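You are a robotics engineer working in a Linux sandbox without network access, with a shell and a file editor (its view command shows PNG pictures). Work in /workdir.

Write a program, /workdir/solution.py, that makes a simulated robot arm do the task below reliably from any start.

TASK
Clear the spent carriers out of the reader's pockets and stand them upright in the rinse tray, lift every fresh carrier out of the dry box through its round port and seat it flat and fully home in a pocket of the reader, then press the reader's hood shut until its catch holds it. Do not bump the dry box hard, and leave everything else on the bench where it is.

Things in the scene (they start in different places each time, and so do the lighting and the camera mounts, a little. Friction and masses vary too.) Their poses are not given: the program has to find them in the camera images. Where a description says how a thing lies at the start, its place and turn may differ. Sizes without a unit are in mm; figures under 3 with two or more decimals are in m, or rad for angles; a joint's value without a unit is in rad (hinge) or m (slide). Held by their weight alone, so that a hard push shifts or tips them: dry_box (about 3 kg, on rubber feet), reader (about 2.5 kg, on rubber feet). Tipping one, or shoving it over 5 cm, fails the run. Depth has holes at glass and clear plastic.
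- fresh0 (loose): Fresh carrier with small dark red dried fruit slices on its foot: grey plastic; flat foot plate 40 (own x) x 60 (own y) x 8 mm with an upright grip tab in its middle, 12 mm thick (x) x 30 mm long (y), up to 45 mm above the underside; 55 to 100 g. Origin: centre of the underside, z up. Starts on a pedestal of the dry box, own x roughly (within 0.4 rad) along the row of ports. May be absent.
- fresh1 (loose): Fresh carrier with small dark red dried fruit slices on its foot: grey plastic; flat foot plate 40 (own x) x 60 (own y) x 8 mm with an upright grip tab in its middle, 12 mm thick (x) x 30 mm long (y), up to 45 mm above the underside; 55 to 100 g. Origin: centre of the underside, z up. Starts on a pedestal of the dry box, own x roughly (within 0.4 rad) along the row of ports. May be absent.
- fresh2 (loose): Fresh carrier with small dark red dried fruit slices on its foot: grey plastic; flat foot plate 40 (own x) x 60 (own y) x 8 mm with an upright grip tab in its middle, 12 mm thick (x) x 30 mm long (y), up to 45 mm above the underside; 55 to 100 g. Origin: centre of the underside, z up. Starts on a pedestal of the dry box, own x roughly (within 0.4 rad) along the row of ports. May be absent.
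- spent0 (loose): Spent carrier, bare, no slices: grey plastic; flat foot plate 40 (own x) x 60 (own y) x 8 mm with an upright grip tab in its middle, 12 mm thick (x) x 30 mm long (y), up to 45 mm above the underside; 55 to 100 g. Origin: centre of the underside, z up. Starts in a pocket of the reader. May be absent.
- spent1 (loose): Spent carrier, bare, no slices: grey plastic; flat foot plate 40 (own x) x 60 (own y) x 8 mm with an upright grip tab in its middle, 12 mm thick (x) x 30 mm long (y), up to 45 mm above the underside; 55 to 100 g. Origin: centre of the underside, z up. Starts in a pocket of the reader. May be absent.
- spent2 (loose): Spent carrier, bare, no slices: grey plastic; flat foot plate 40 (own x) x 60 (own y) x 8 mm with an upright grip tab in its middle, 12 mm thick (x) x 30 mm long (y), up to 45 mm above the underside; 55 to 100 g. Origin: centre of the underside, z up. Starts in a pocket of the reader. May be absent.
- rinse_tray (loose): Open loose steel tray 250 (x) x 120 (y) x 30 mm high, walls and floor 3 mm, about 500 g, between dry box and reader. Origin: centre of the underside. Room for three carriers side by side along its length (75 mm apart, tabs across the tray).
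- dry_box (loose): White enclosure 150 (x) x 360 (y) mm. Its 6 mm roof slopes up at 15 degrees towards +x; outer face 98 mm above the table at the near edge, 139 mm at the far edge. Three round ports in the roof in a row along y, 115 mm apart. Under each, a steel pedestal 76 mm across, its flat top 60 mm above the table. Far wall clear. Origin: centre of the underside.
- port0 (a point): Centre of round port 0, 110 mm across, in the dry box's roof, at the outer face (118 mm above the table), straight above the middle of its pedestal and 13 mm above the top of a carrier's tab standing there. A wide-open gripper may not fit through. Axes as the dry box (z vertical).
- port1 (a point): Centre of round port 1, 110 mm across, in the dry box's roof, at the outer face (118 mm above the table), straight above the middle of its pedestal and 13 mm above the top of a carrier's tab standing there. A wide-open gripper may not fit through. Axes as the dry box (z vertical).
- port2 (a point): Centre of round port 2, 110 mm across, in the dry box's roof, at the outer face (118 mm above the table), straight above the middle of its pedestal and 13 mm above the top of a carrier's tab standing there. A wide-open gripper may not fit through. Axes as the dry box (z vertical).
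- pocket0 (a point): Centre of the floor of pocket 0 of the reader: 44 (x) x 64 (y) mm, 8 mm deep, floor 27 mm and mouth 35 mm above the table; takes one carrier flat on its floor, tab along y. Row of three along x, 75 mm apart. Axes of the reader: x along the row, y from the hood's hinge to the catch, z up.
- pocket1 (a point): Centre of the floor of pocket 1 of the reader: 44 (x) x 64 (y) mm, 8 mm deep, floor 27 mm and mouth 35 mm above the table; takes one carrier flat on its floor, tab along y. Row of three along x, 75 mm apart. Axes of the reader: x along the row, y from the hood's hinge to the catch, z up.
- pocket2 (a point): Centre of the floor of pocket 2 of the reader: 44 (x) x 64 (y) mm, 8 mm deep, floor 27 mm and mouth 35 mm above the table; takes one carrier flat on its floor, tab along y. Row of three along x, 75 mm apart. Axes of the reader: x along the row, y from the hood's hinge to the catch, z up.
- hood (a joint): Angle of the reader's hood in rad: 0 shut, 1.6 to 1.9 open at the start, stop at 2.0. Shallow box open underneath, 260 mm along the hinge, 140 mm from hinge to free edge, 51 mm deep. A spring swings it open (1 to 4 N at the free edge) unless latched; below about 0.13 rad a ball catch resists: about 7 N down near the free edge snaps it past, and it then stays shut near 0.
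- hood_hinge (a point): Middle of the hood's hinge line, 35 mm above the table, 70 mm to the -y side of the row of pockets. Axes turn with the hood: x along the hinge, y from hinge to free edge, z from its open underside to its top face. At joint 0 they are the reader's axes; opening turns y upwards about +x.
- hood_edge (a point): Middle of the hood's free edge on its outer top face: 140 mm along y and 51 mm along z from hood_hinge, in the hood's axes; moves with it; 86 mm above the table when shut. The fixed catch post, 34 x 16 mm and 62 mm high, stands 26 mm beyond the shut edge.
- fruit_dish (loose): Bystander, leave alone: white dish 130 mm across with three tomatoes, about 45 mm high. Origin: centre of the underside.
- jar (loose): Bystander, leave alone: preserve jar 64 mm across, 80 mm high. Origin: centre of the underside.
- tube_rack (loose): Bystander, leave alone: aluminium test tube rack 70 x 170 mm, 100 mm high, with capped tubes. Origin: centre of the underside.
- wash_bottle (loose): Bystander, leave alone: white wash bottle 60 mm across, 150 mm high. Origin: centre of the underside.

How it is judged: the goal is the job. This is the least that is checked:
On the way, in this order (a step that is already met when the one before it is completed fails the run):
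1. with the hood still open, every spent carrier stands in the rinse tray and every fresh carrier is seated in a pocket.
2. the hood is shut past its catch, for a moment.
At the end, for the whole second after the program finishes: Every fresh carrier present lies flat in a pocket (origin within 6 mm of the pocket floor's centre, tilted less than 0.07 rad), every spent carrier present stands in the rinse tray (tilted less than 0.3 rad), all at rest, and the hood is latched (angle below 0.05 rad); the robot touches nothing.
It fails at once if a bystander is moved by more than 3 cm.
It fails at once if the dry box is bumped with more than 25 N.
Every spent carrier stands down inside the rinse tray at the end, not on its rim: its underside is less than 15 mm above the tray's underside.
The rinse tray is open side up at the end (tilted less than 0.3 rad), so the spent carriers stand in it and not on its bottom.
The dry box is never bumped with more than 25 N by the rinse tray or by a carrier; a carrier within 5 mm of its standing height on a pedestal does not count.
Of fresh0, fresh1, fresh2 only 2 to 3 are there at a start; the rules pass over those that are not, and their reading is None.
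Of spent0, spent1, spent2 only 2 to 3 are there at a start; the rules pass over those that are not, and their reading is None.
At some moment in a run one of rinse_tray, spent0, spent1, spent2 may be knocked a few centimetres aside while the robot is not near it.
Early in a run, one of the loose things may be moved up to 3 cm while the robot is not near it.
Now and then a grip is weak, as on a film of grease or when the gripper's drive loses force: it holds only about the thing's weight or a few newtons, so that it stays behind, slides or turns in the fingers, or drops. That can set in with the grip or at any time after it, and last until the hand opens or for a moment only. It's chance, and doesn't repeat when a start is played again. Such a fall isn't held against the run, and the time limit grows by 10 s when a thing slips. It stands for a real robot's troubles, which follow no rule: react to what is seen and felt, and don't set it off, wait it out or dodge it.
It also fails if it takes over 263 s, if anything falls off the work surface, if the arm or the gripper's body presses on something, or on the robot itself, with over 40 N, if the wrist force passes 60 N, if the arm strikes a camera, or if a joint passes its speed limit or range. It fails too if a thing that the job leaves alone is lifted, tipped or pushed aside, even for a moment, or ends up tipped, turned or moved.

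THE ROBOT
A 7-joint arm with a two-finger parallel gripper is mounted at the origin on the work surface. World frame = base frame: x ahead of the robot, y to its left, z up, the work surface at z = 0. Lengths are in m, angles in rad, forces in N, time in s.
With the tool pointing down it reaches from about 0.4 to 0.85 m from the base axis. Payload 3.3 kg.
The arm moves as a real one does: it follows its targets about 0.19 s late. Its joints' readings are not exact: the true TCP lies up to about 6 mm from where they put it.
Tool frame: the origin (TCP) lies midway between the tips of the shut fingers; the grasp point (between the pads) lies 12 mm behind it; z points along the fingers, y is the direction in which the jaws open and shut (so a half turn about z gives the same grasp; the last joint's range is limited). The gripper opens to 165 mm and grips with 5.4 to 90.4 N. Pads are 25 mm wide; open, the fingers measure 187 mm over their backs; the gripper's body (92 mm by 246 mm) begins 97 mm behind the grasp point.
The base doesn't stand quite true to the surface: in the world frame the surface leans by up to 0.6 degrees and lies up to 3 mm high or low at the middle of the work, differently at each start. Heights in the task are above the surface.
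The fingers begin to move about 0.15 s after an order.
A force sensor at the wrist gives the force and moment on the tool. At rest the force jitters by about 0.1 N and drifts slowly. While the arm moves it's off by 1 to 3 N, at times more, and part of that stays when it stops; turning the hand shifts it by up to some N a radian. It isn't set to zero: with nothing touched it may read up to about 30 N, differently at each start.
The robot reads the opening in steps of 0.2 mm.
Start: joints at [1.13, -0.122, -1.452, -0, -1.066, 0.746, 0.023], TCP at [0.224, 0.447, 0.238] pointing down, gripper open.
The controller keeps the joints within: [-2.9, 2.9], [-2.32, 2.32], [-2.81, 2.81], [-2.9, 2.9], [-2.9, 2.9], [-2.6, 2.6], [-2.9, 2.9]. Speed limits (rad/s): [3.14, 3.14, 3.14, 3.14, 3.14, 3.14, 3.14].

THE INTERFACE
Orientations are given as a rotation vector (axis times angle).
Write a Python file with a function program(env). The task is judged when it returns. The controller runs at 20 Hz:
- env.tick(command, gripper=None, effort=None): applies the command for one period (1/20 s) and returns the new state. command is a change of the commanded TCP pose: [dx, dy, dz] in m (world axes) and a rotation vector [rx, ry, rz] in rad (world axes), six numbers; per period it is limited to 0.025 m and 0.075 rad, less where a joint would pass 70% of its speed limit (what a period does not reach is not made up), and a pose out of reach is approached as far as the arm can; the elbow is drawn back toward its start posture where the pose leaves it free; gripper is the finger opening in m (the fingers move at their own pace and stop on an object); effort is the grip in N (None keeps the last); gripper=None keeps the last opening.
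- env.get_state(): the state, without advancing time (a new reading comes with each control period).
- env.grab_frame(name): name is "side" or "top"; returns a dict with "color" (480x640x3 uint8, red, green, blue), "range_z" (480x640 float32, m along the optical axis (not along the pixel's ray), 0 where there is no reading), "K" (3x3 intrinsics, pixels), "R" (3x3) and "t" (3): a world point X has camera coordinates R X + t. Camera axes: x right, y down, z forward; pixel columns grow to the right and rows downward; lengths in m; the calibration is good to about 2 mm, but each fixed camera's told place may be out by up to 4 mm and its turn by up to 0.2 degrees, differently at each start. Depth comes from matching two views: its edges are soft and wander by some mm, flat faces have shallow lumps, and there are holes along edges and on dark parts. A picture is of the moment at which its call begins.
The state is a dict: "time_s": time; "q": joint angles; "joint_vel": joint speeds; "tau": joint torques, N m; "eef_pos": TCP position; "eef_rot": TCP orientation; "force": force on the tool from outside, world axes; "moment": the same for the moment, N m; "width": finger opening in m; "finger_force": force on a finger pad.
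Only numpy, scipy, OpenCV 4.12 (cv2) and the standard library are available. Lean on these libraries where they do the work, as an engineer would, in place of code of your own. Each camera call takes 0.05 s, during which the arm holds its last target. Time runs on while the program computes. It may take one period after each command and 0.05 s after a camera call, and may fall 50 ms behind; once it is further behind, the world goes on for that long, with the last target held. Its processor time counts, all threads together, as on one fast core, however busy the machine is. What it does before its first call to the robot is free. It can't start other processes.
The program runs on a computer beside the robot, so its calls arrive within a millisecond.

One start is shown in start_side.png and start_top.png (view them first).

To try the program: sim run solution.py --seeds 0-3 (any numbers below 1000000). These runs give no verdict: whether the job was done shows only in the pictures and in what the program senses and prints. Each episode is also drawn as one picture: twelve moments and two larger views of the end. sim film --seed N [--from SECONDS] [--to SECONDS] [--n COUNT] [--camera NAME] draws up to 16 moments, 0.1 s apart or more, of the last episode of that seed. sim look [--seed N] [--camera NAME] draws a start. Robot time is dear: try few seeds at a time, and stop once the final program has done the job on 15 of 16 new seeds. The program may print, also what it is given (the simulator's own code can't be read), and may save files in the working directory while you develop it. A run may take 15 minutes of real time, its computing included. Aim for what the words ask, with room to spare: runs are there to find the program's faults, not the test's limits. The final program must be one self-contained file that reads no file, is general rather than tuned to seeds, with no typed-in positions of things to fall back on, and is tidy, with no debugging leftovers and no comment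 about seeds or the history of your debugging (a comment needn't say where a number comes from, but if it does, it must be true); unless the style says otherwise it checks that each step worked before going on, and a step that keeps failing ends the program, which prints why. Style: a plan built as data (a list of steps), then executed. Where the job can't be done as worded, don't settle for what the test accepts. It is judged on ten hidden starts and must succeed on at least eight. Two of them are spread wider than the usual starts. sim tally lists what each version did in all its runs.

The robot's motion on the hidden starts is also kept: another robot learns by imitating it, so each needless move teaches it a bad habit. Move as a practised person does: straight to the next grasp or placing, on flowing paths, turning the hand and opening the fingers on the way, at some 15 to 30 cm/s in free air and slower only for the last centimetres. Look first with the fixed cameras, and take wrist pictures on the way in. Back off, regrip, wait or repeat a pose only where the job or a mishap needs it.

View /workdir/start_side.png

View /workdir/start_top.png

```bash
cd /workdir; ls -la; sim --help; sim run --help; sim look --help; nproc; python3 -c "import cv2,scipy,numpy;print(cv2.__version__,scipy.__version__,numpy.__version__)"; python3 -c "import matplotlib"
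```

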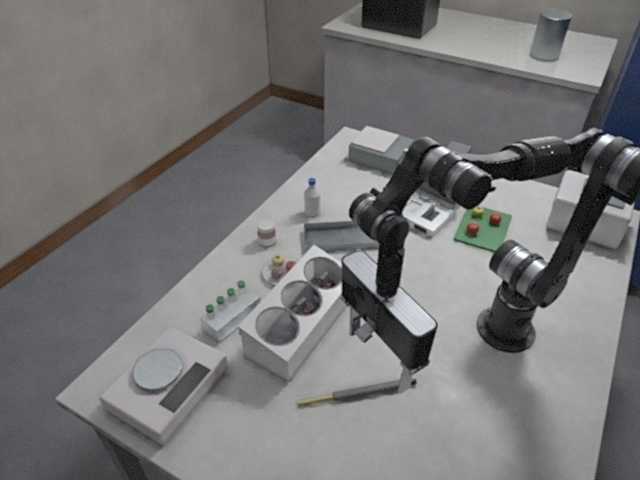

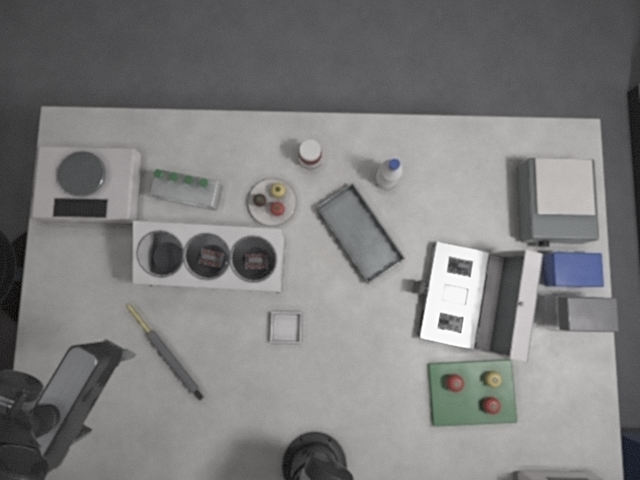

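```text
total 804
drwxr-xr-x  3 agent agent   4096 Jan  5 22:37 .
drwxr-xr-x 23 root  root    4096 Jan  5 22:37 ..
drwxr-xr-x  2 agent agent   4096 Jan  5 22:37 pics
-rw-r--r--  1 agent agent 430896 Jan  1  1970 start_side.png
-rw-r--r--  1 agent agent 373502 Jan  1  1970 start_top.png
usage: sim [-h] {run,look,film,tally} ...

positional arguments:
  {run,look,film,tally}

options:
  -h, --help            show this help message and exit
usage: sim run [-h] [--seeds SEEDS] [--film] program

positional arguments:
  program

options:
  -h, --help     show this help message and exit
  --seeds SEEDS
  --film
usage: sim look [-h] [--seed SEED] [--camera CAMERA]

options:
  -h, --help       show this help message and exit
  --seed SEED
  --camera CAMERA
4
4.12.0 1.16.1 2.3.5
Traceback (most recent call last):
  File "<string>", line 1, in <module>
    import matplotlib
ModuleNotFoundError: No module named 'matplotlib'
```

```bash
cd /workdir; mkdir -p data; cat > cap.py <<'E'
import numpy as np, pickle, os, time
def program(env):
    s=env.get_state()
    d={'state':s,'top':[env.grab_frame('top') for _ in range(4)],'side':[env.grab_frame('side') for _ in range(4)]}
    n='/workdir/data/c_%.5f.pkl'%d['top'][0]['t'][0]
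    pickle.dump(d,open(n,'wb')); print(n)
    print(s); print([ (d[c][0]['K'],d[c][0]['R'],d[c][0]['t']) for c in ('top','side')]) if len(os.listdir('/workdir/data'))<2 else 0
E
time sim run cap.py --seeds 0-1; ls data pics; sim film --help
```

```text
seed 0: ran (1.7 s)
  peaks (forces smoothed over 0.04 s; joint_speed as a share of its limit): {'wrist_N': 0.02, 'joint_speed': 0.0}
  printed:
    /workdir/data/c_-0.00396.pkl
    {'time_s': 0.0, 'q': array([ 1.13153724, -0.12012356, -1.45203046,  0.00174779, -1.06713042,
            0.74382812,  0.02330649]), 'joint_vel': array([-0.00224234, -0.00082254, -0.00146627,  0.00010017,  0.001759  ,
            0.00389339,  0.00034104]), 'tau': array([-5.50997665e-02, -2.23707396e+01,  3.08403223e+01, -1.17742987e+00,
            2.50759228e+00,  9.50518010e-02,  4.66593361e-03]), 'eef_pos': array([0.22240895, 0.4480234 , 0.23720468]), 'eef_rot': array([ 1.65258309e+00, -2.66946665e+00, -1.14256467e-03]), 'force': array([  3.18603424,   6.17063138, -10.33881008]), 'moment': array([ 0.27480385, -0.03825969,  0.05822064]), 'finger_force': 0.0, 'width': 0.16524}
seed 1: ran (1.7 s)
  peaks (forces smoothed over 0.04 s; joint_speed as a share of its limit): {'wrist_N': 0.06, 'joint_speed': 0.0}
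  printed:
    /workdir/data/c_0.01574.pkl
    {'time_s': 0.0, 'q': array([ 1.13195511e+00, -1.20145000e-01, -1.45446891e+00,  3.04496282e-05,
           -1.06708916e+00,  7.44871684e-01,  2.15192074e-02]), 'joint_vel': array([-0.00206955,  0.00057435,  0.00201621,  0.00176033,  0.0007715 ,
            0.00181598,  0.00098652]), 'tau': array([-1.76384380e-01, -2.20074660e+01,  2.65189045e+01, -1.70038763e+00,
            2.52087639e+00,  3.54442278e-02,  4.63716765e-03]), 'eef_pos': array([0.2224329 , 0.44661106, 0.23592932]), 'eef_rot': array([ 1.65394961, -2.66631598,  0.00397503]), 'force': array([ 0.93191444, -5.84908015, -2.66509644]), 'moment': array([ 0.00935381, -0.05054019,  0.08297527]), 'finger_force': 0.0, 'width': 0.16524}
2 run
data:
c_-0.00396.pkl
c_0.01574.pkl

pics:
usage: sim film [-h] [--seed SEED] [--from START] [--to STOP] [--n N]
                [--camera CAMERA]

options:
  -h, --help       show this help message and exit
  --seed SEED
  --from START
  --to STOP
  --n N
  --camera CAMERA

real	0m3.839s
user	0m0.016s
sys	0m0.005s
```

```bash
cd /workdir; mv data/c_-0.00396.pkl data/s0.pkl; mv data/c_0.01574.pkl data/s1.pkl; cat > cap.py <<'E'
import numpy as np, pickle
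def program(env):
    s=env.get_state()
    d={'state':s,'top':[env.grab_frame('top') for _ in range(4)],'side':[env.grab_frame('side') for _ in range(4)]}
    n='/workdir/data/c_%.5f.pkl'%d['top'][0]['t'][0]
    pickle.dump(d,open(n,'wb')); print(n)
E
sim run cap.py --seeds 2-15 > cap.log; python3 - <<'E'
import re,os
t=open('cap.log').read()
for s,f in re.findall(r'seed (\d+):.*?(/workdir/data/\S+pkl)',t,re.S): os.rename(f,f'data/s{s}.pkl')
import pickle,numpy as np,cv2
np.set_printoptions(precision=4,suppress=True)
ims=[]
for s in range(16):
    d=pickle.load(open(f'data/s{s}.pkl','rb'))
    if s<3:
        for c in ('top','side'):
            f=d[c][0];print(c,f['K'],f['R'],-f['R'].T@f['t'])
    ims.append(d['top'][0]['color'][80:,:,::-1])
for k in range(2):
    cv2.imwrite(f'm{k}.png',np.vstack([np.hstack(ims[k*8+i*2:k*8+i*2+2]) for i in range(4)]))
E
ls data pics
```

View /workdir/m0.png

View /workdir/m1.png

```text
top [[469.2924   0.     319.6454]
 [  0.     469.2924 237.3702]
 [  0.       0.       1.    ]] [[-0.0059 -1.     -0.0036]
 [-0.986   0.0064 -0.1666]
 [ 0.1666  0.0026 -0.986 ]] [ 0.4022 -0.0108  1.2495]
side [[523.9003   0.     327.2326]
 [  0.     523.9003 232.3642]
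 [  0.       0.       1.    ]] [[-0.8745 -0.4849  0.0111]
 [-0.3271  0.5728 -0.7516]
 [ 0.3581 -0.6609 -0.6595]] [0.0068 1.0758 1.2012]
top [[469.2924   0.     319.6454]
 [  0.     469.2924 237.3702]
 [  0.       0.       1.    ]] [[-0.0203 -0.9998 -0.0011]
 [-0.9859  0.0202 -0.1659]
 [ 0.1659 -0.0023 -0.9861]] [0.3966 0.0063 1.2716]
side [[523.9003   0.     327.2326]
 [  0.     523.9003 232.3642]
 [  0.       0.       1.    ]] [[-0.8883 -0.4591 -0.0092]
 [-0.2977  0.5912 -0.7496]
 [ 0.3496 -0.6631 -0.6618]] [0.0158 1.098  1.2117]
top [[469.2924   0.     319.6454]
 [  0.     469.2924 237.3702]
 [  0.       0.       1.    ]] [[ 0.0123 -0.9997  0.0211]
 [-0.9853 -0.0157 -0.1704]
 [ 0.1707 -0.0187 -0.9851]] [0.3933 0.0142 1.2739]
side [[523.9003   0.     327.2326]
 [  0.     523.9003 232.3642]
 [  0.       0.       1.    ]] [[-0.8774 -0.4798 -0.0003]
 [-0.3178  0.5815 -0.7489]
 [ 0.3595 -0.657  -0.6627]] [0.0001 1.0906 1.2355]
data:
s0.pkl
s1.pkl
s10.pkl
s11.pkl
s12.pkl
s13.pkl
s14.pkl
s15.pkl
s2.pkl
s3.pkl
s4.pkl
s5.pkl
s6.pkl
s7.pkl
s8.pkl
s9.pkl

pics:
```

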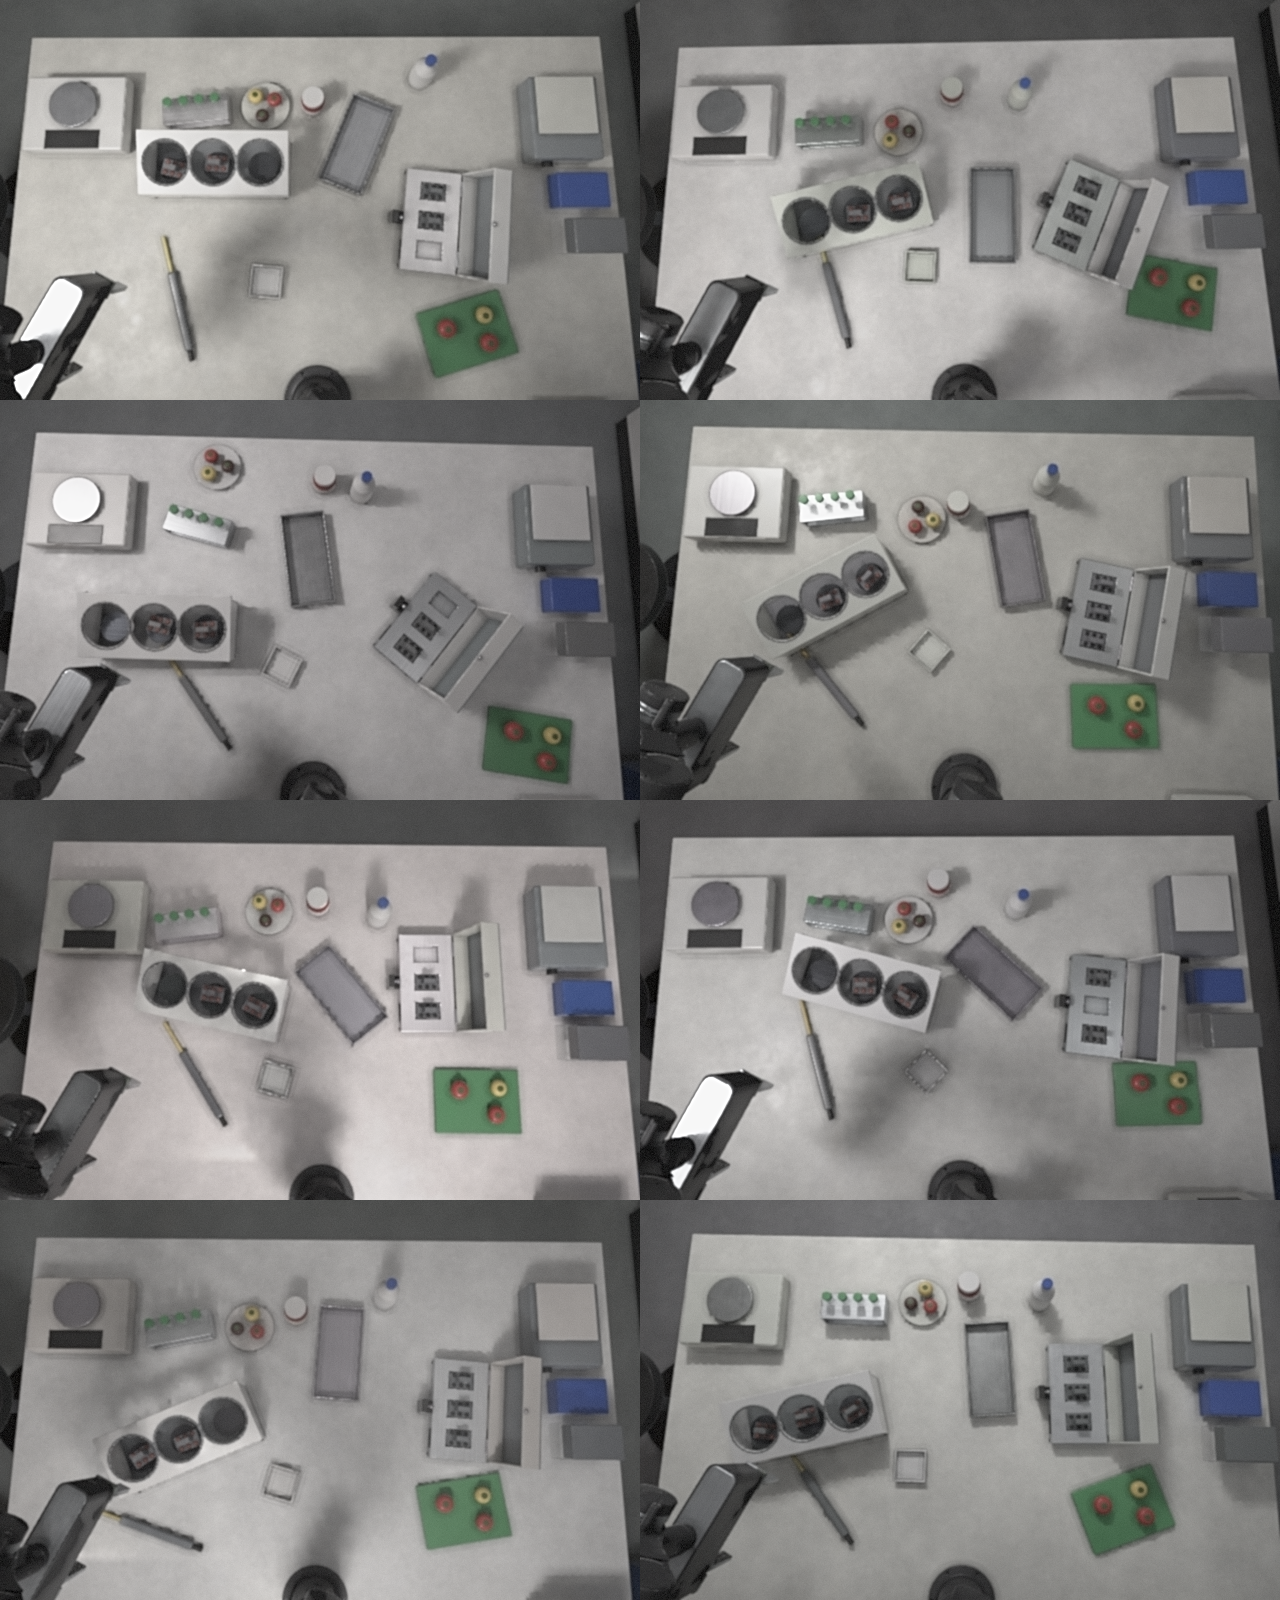

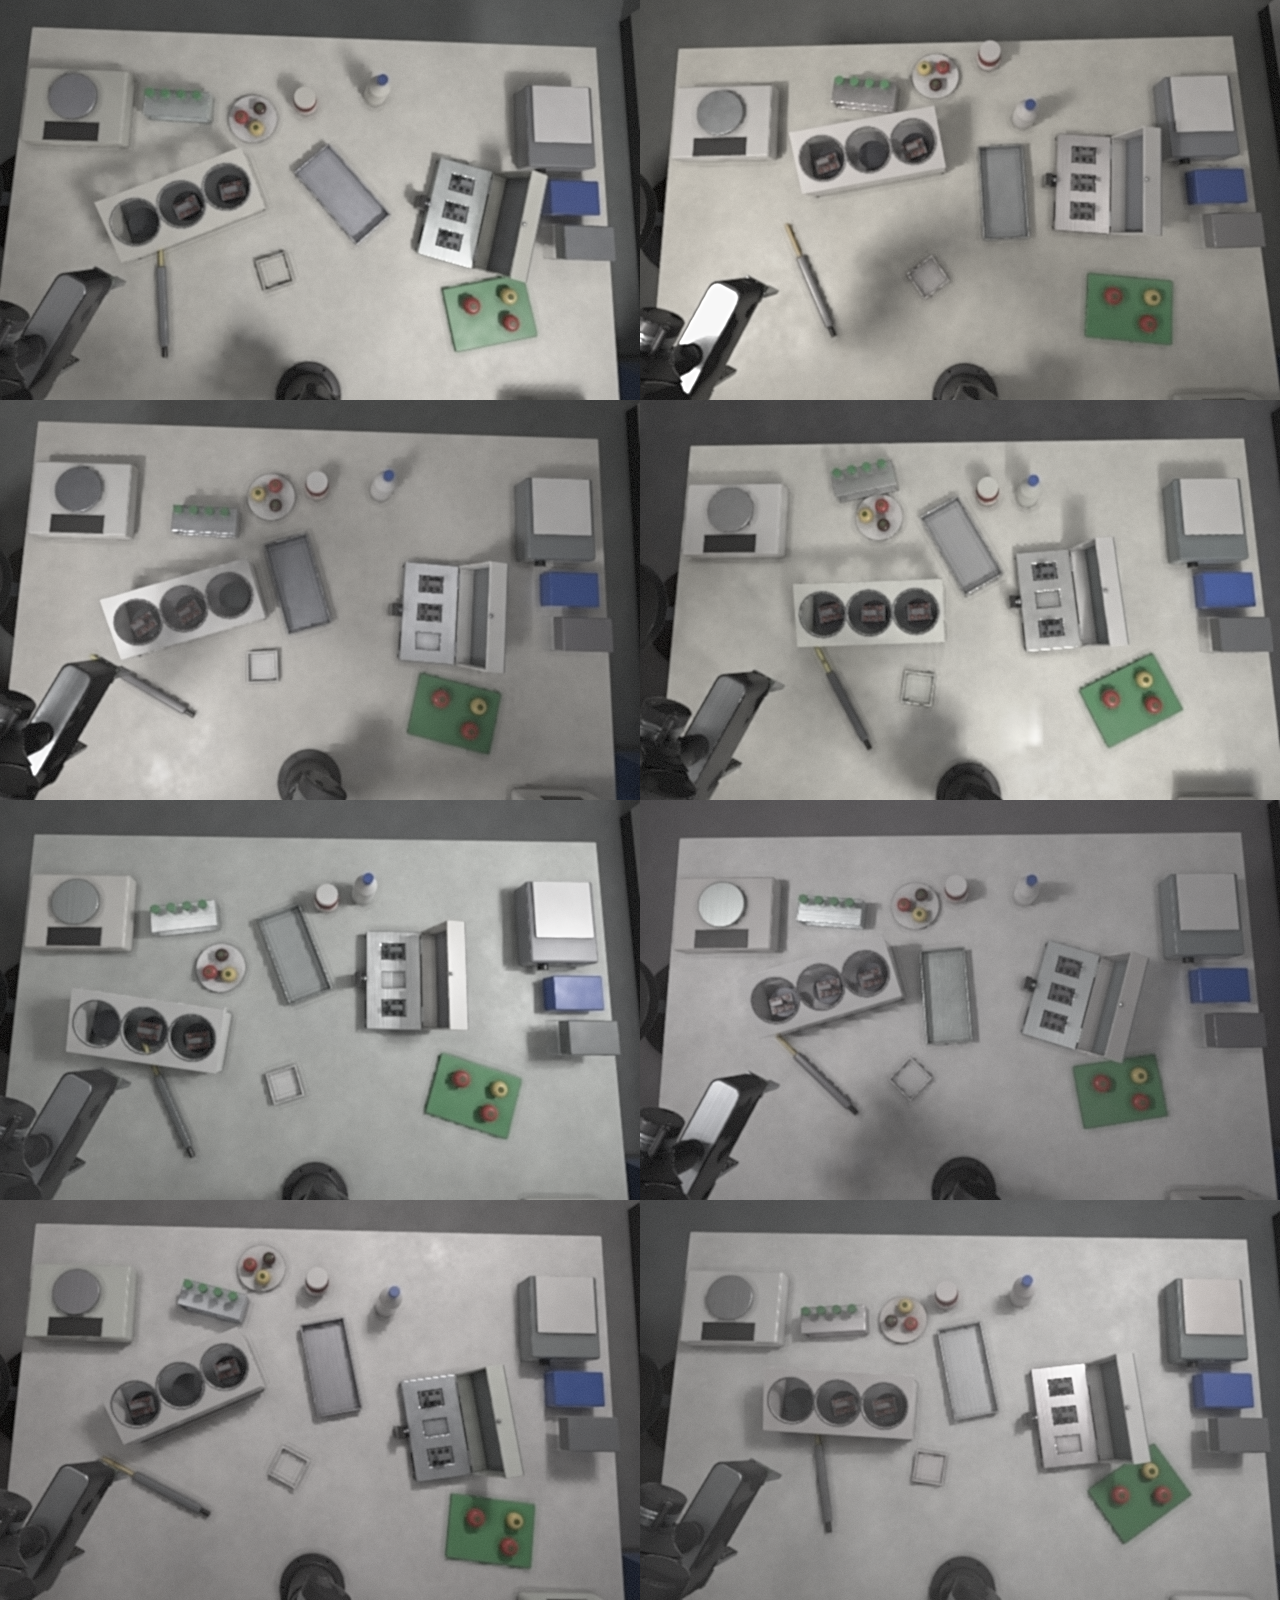

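```bash
cd /workdir; cat > v.py <<'E'
import pickle,numpy as np,cv2,sys
def cloud(f):
    v,u=np.mgrid[:480,:640]; z=f['range_z'];K=f['K']
    P=np.stack([(u-K[0,2])/K[0,0]*z,(v-K[1,2])/K[1,1]*z,z],-1)
    W=(P-f['t'])@f['R']; W[z==0]=np.nan; return W
if __name__=='__main__':
  for cam,sl in (('top',np.s_[160:380,110:540]),('side',np.s_[160:380,130:560])):
    d=pickle.load(open(f'data/s{sys.argv[1]}.pkl','rb'))
    f=d[cam][0]; W=cloud(f)
    col=np.mean([g['color'] for g in d[cam]],0).astype(np.uint8)[...,::-1]
    h=cv2.applyColorMap(np.clip(np.nan_to_num(W[...,2]+.01)/.16*255,0,255).astype(np.uint8),cv2.COLORMAP_TURBO); h[np.isnan(W[...,2])]=0
    cv2.imwrite(f'v_{cam}.png',np.vstack([cv2.resize(col[sl],None,fx=4,fy=4,interpolation=cv2.INTER_CUBIC),cv2.resize(h[sl],None,fx=4,fy=4,interpolation=cv2.INTER_NEAREST)]))
    Z=np.array([g['range_z'] for g in d[cam]]);Z[Z==0]=np.nan
    print(np.nanmedian(np.std(Z,0)[sl]), np.std([g['color'].astype(float) for g in d[cam]],0).mean())
E
python3 v.py 0
```

View /workdir/v_top.png

View /workdir/v_side.png

```text
0.0020266331 1.4824530557655697
0.003166364 1.9383385609873771
```

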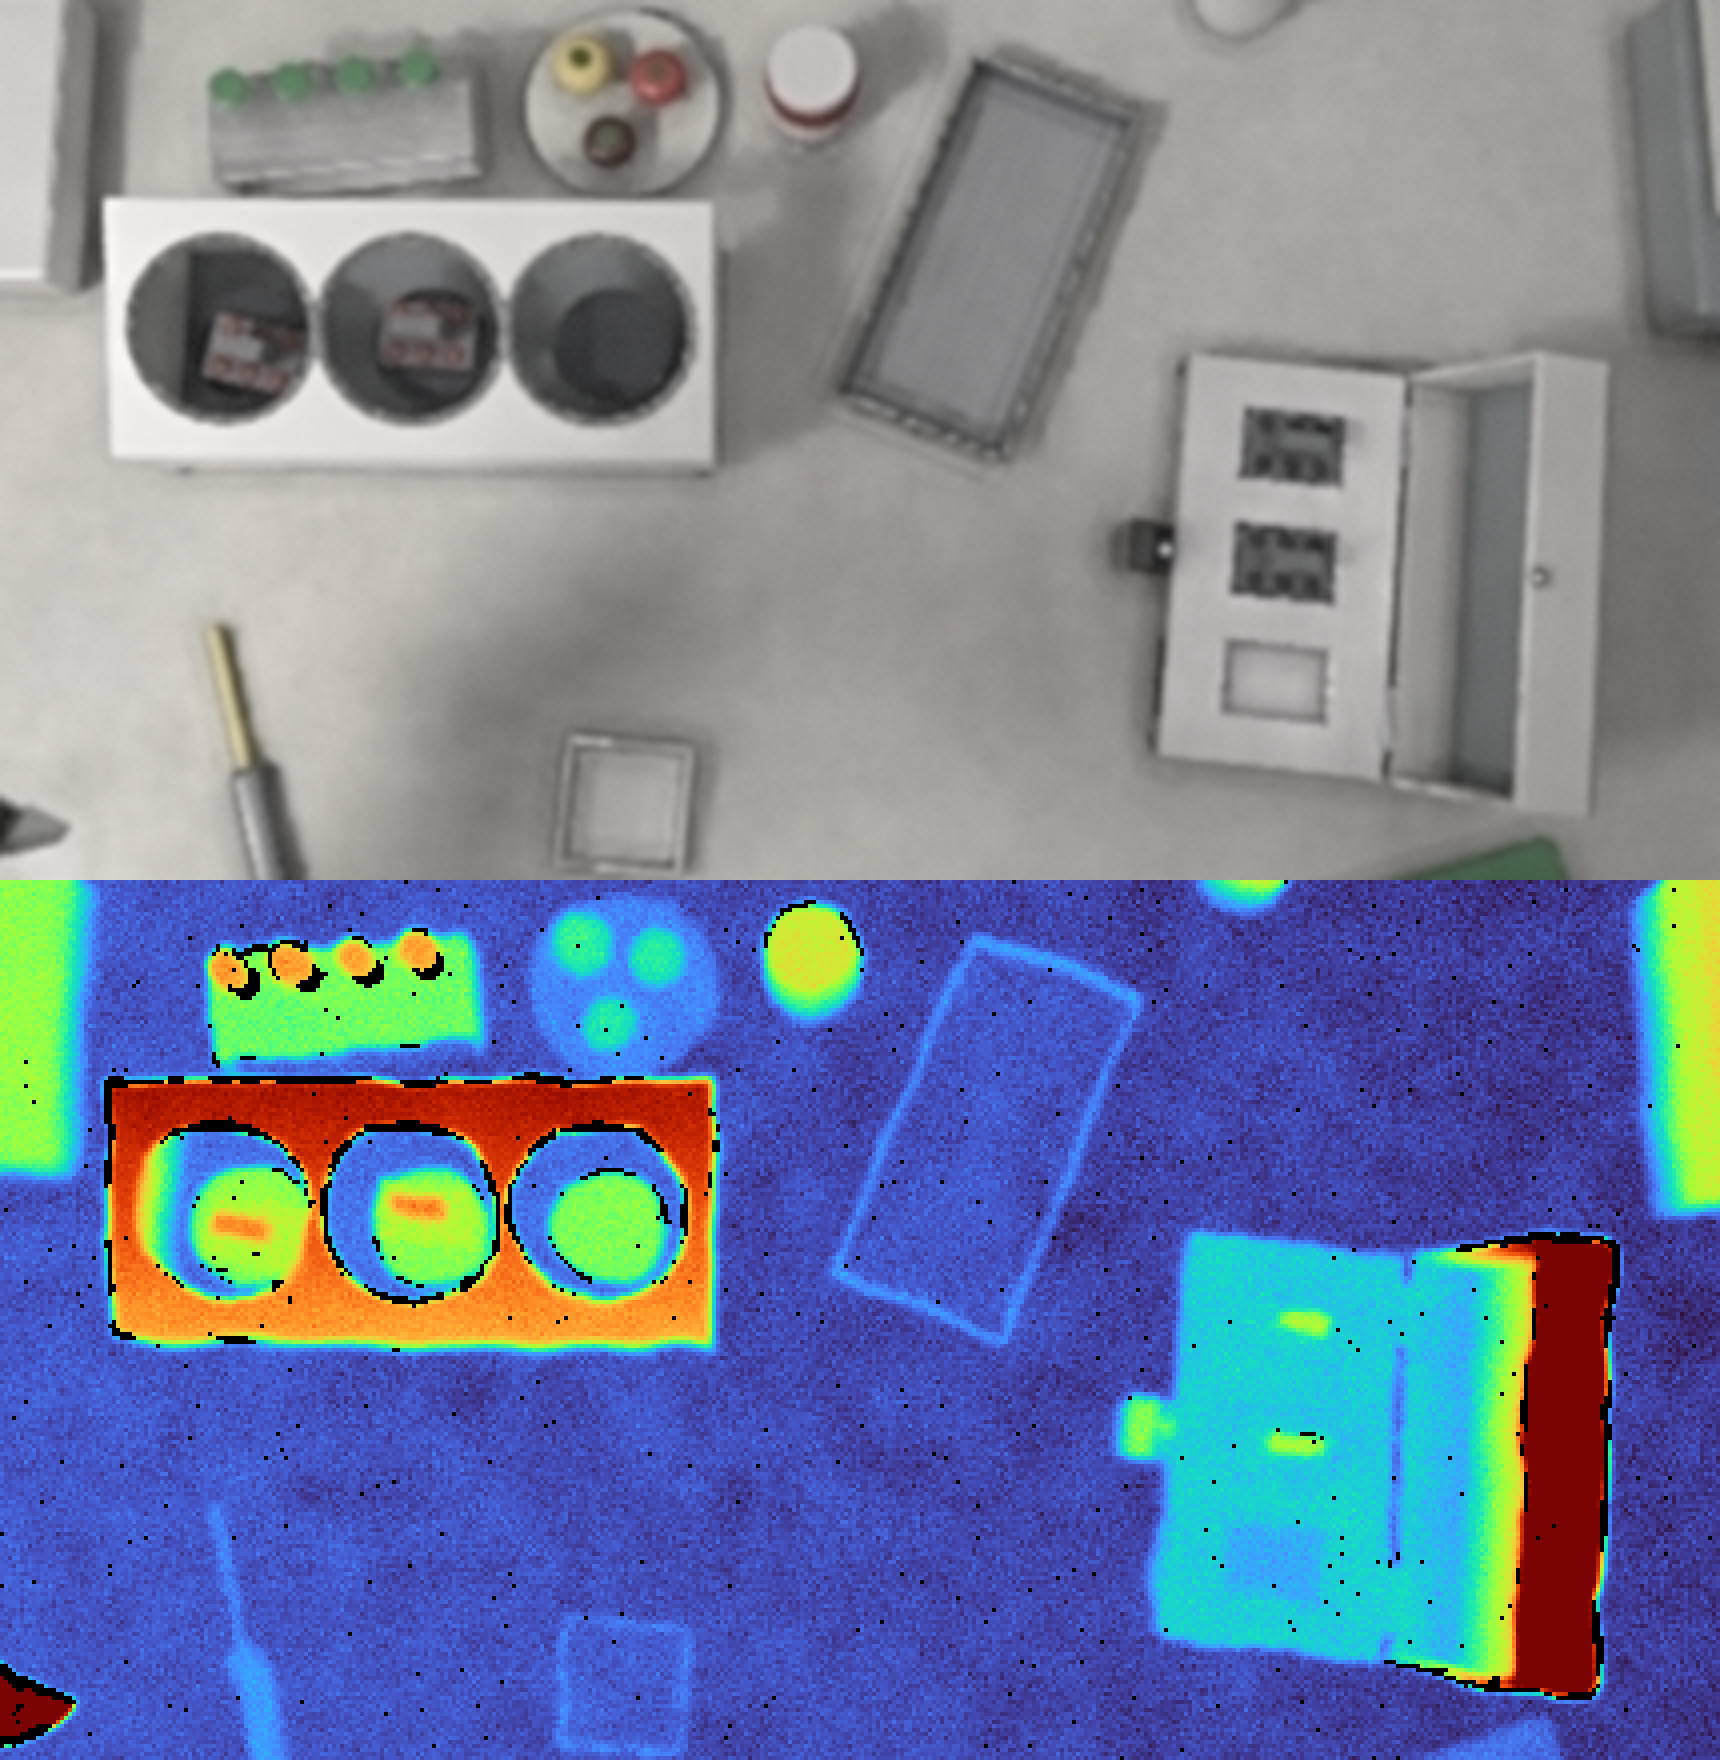

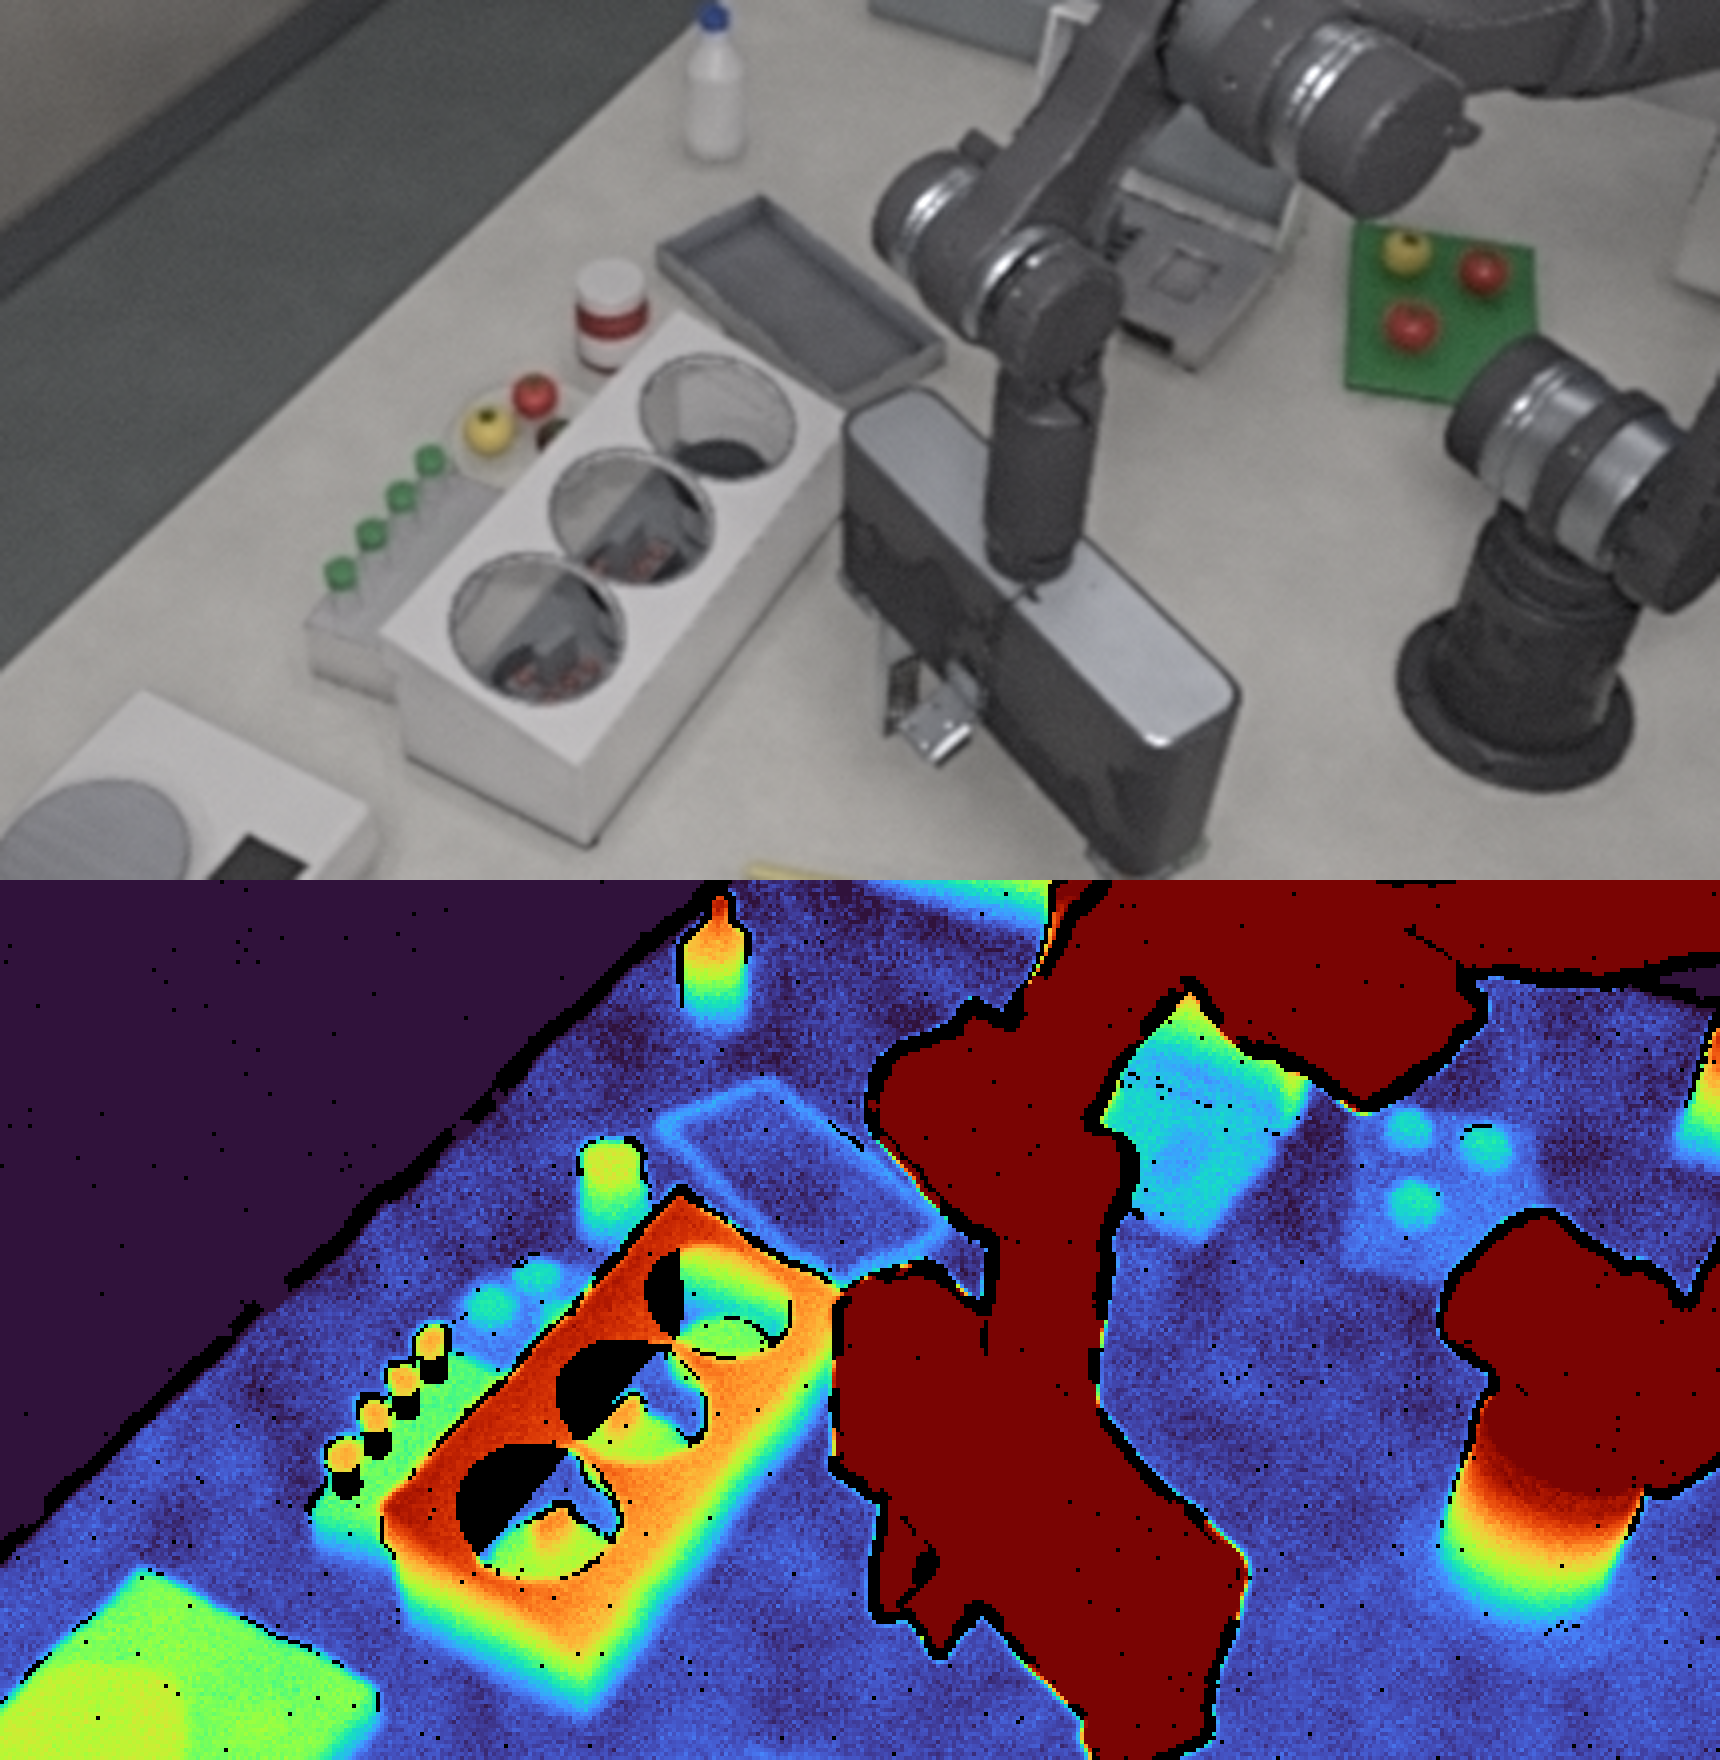

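```bash
cd /workdir; cat > p0.py <<'E'
import pickle,numpy as np,cv2,time
from v import cloud
from scipy.spatial.transform import Rotation as Rot
def rot2(a): return np.array([[np.cos(a),-np.sin(a)],[np.sin(a),np.cos(a)]])
def load(s,cam='top'):
    d=pickle.load(open(f'data/s{s}.pkl','rb'))
    f=dict(d[cam][0]); Z=np.array([g['range_z'] for g in d[cam]]); f['range_z']=Z.sum(0)/np.maximum((Z>0).sum(0),1)
    f['color']=np.mean([g['color'] for g in d[cam]],0).astype(np.float32)
    W=cloud(f); P=W[::4,::4].reshape(-1,3); P=P[(abs(P[:,2])<.025)&(P[:,0]>.15)&(P[:,0]<.85)&(abs(P[:,1])<.6)]
    A=np.c_[P[:,:2],np.ones(len(P))]; k=np.ones(len(P),bool)
    for tol in (.008,.004,.003,.003):
        c=np.linalg.lstsq(A[k],P[k,2],rcond=None)[0]; k=abs(A@c-P[:,2])<tol
    T=Rot.from_rotvec([c[1],-c[0],0]).as_matrix(); o=np.array([0,0,c[2]])
    f['t']=f['R']@o+f['t']; f['R']=f['R']@T; f['c']=c
    return f
X0,Y0,C=0.05,-0.8,.005
def hmap(f):
    P=cloud(f).reshape(-1,3); P=P[np.isfinite(P[:,0])]
    i=np.round((P[:,0]-X0)/C).astype(int);j=np.round((P[:,1]-Y0)/C).astype(int);k=(i>=0)&(i<190)&(j>=0)&(j<320)&(P[:,2]<.22)
    H=np.full((190,320),-1.); np.maximum.at(H,(i[k],j[k]),P[k,2]); return H
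def match(M,fn,yaws,r):
    g=np.arange(-r,r+1)*C; G=np.stack(np.meshgrid(g,g,indexing='ij'),-1); best=(-9,)
    for a in yaws:
        L=G@rot2(a); T=fn(L[...,0],L[...,1]).astype(np.float32); T/=T[T>0].sum()
        S=cv2.filter2D(M.astype(np.float32),-1,T,borderType=cv2.BORDER_CONSTANT); _,m,_,(j,i)=cv2.minMaxLoc(S)
        if m>best[0]: best=(m,X0+i*C,Y0+j*C,a)
    return np.array(best)
def box(x,y):
    ins=(abs(x)<.075)&(abs(y)<.18); port=np.hypot(x,abs(abs(y)-.0575)-.0575)<.055
    return np.where(ins&~port,1,np.where((abs(x)<.095)&(abs(y)<.2),-1,0))
def tray(x,y):
    d=np.maximum(abs(x)-.1235,abs(y)-.0585); return np.where(abs(d)<.004,1,np.where(d<-.01,-.25,0))
def reader(x,y):
    return np.where((abs(x)<.13)&(abs(y)<.07),1,np.where((abs(x)<.15)&(y>-.07)&(y<.095),-1,0))
def rect(f,p,z,hx,hy,res=.0005):
    G=np.stack(np.meshgrid(np.arange(-hx,hx,res),np.arange(-hy,hy,res)),-1)
    Wd=np.dstack([G@rot2(p[2]).T+p[:2],z(G) if callable(z) else np.full(G.shape[:2],z)]); c=(Wd@f['R'].T+f['t'])@f['K'].T; uv=(c[...,:2]/c[...,2:]).astype(np.float32)
    return cv2.remap(f['color'],uv,None,cv2.INTER_CUBIC)[...,::-1]
if __name__=='__main__':
    np.set_printoptions(precision=3,suppress=True,linewidth=200); out=[];ims=[]
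    for s in range(16):
        f=load(s);H=hmap(f);t=time.time()
        b=match((H>.093)&(H<.145),box,np.arange(-1.5,1.5,.04),46)
        tr=match((H>.008)&(H<.035),tray,np.arange(-1.57,1.57,.04),30)
        r=match((H>.024)&(H<.08),reader,np.arange(-1.5,1.5,.04),38)
        print(s,f['c']*1000,load(s,'side')['c']*1000,b,tr,r,round(time.time()-t,2)); out.append((b,tr,r))
        ims.append(rect(f,r[1:],.035,.15,.11,.0007))
    pickle.dump(out,open('coarse.pkl','wb'))
    cv2.imwrite('m0.png',np.vstack([np.hstack(ims[i*4:i*4+4]) for i in range(4)]))
E
python3 p0.py
```

View /workdir/m0.png

```text
0 [-0.343  6.641  2.749] [-3.372  6.048  2.416] [ 0.676  0.585  0.255 -0.02 ] [ 0.9    0.65  -0.105 -0.41 ] [ 0.942  0.44  -0.29  -0.1  ] 0.66
1 [-10.906   1.915   4.995] [-10.097  -1.737   1.661] [0.668 0.47  0.27  0.22 ] [ 0.872  0.45  -0.08  -0.01 ] [ 0.947  0.45  -0.3   -0.42 ] 0.64
2 [3.644 6.934 2.696] [ 4.317  7.661 -1.739] [ 0.704  0.42   0.395 -0.02 ] [0.904 0.61  0.025 0.15 ] [ 0.943  0.43  -0.285 -0.7  ] 0.63
3 [10.13   0.971 -7.576] [11.176 -1.66  -7.353] [0.622 0.47  0.355 0.5  ] [ 0.906  0.595 -0.125  0.19 ] [ 0.946  0.455 -0.34  -0.18 ] 0.65
4 [-6.445 -0.222  4.978] [-6.82  -0.677  5.36 ] [ 0.674  0.5    0.29  -0.22 ] [ 0.901  0.515 -0.04   0.71 ] [ 0.942  0.55  -0.265 -0.02 ] 0.67
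5 [-1.317  9.074 -0.824] [ 1.301  9.37  -2.886] [ 0.715  0.525  0.24  -0.26 ] [ 0.94   0.56  -0.095  0.79 ] [ 0.942  0.465 -0.36  -0.14 ] 0.66
6 [-7.149  0.756 10.98 ] [-5.252 -0.22   7.5  ] [0.624 0.395 0.33  0.42 ] [ 0.873  0.63  -0.055 -0.05 ] [ 0.953  0.48  -0.37  -0.06 ] 0.65
7 [ 7.321  7.53  -8.969] [ 3.858  7.392 -2.783] [0.607 0.435 0.4   0.26 ] [ 0.94   0.585 -0.06   0.07 ] [ 0.939  0.525 -0.285  0.02 ] 0.68
8 [-4.581 -2.112  0.936] [-4.369 -2.836  7.226] [0.665 0.465 0.32  0.42 ] [ 0.935  0.51  -0.08   0.75 ] [ 0.947  0.47  -0.375 -0.26 ] 0.73
9 [-6.366 -3.805  6.152] [-7.753 -2.189 -3.585] [0.644 0.625 0.23  0.18 ] [ 0.911  0.52  -0.115  0.03 ] [ 0.944  0.54  -0.325 -0.1  ] 0.69
10 [-7.422  6.388 -2.1  ] [-8.664  5.052  0.898] [0.641 0.44  0.325 0.3  ] [0.926 0.515 0.05  0.31 ] [ 0.946  0.445 -0.3   -0.06 ] 0.72
11 [ 1.717 -3.96  -2.412] [ 2.856 -3.852 -1.587] [0.707 0.455 0.24  0.02 ] [0.965 0.645 0.015 0.51 ] [ 0.953  0.49  -0.215  0.06 ] 0.69
12 [ 7.298 -2.957 -2.841] [ 6.563 -5.633  2.845] [ 0.707  0.41   0.42  -0.14 ] [0.902 0.615 0.065 0.39 ] [ 0.95   0.545 -0.195 -0.02 ] 0.69
13 [-0.627  4.749  2.36 ] [-8.889  2.143  6.293] [0.614 0.525 0.355 0.3  ] [0.874 0.505 0.045 0.07 ] [ 0.95   0.505 -0.255 -0.3  ] 0.69
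14 [ 4.661 -4.482 -0.167] [ 6.872 -6.078 -3.205] [0.661 0.495 0.335 0.42 ] [ 0.865  0.56  -0.035  0.23 ] [ 0.945  0.405 -0.305  0.14 ] 0.68
15 [-0.328  9.457 -2.323] [ 0.652  7.428 -5.591] [ 0.729  0.46   0.32  -0.06 ] [ 0.86   0.56  -0.005  0.19 ] [ 0.951  0.445 -0.255  0.1  ] 0.69
[ WARN:0@11.975] global loadsave.cpp:1063 imwrite_ Unsupported depth image for selected encoder is fallbacked to CV_8U.
```

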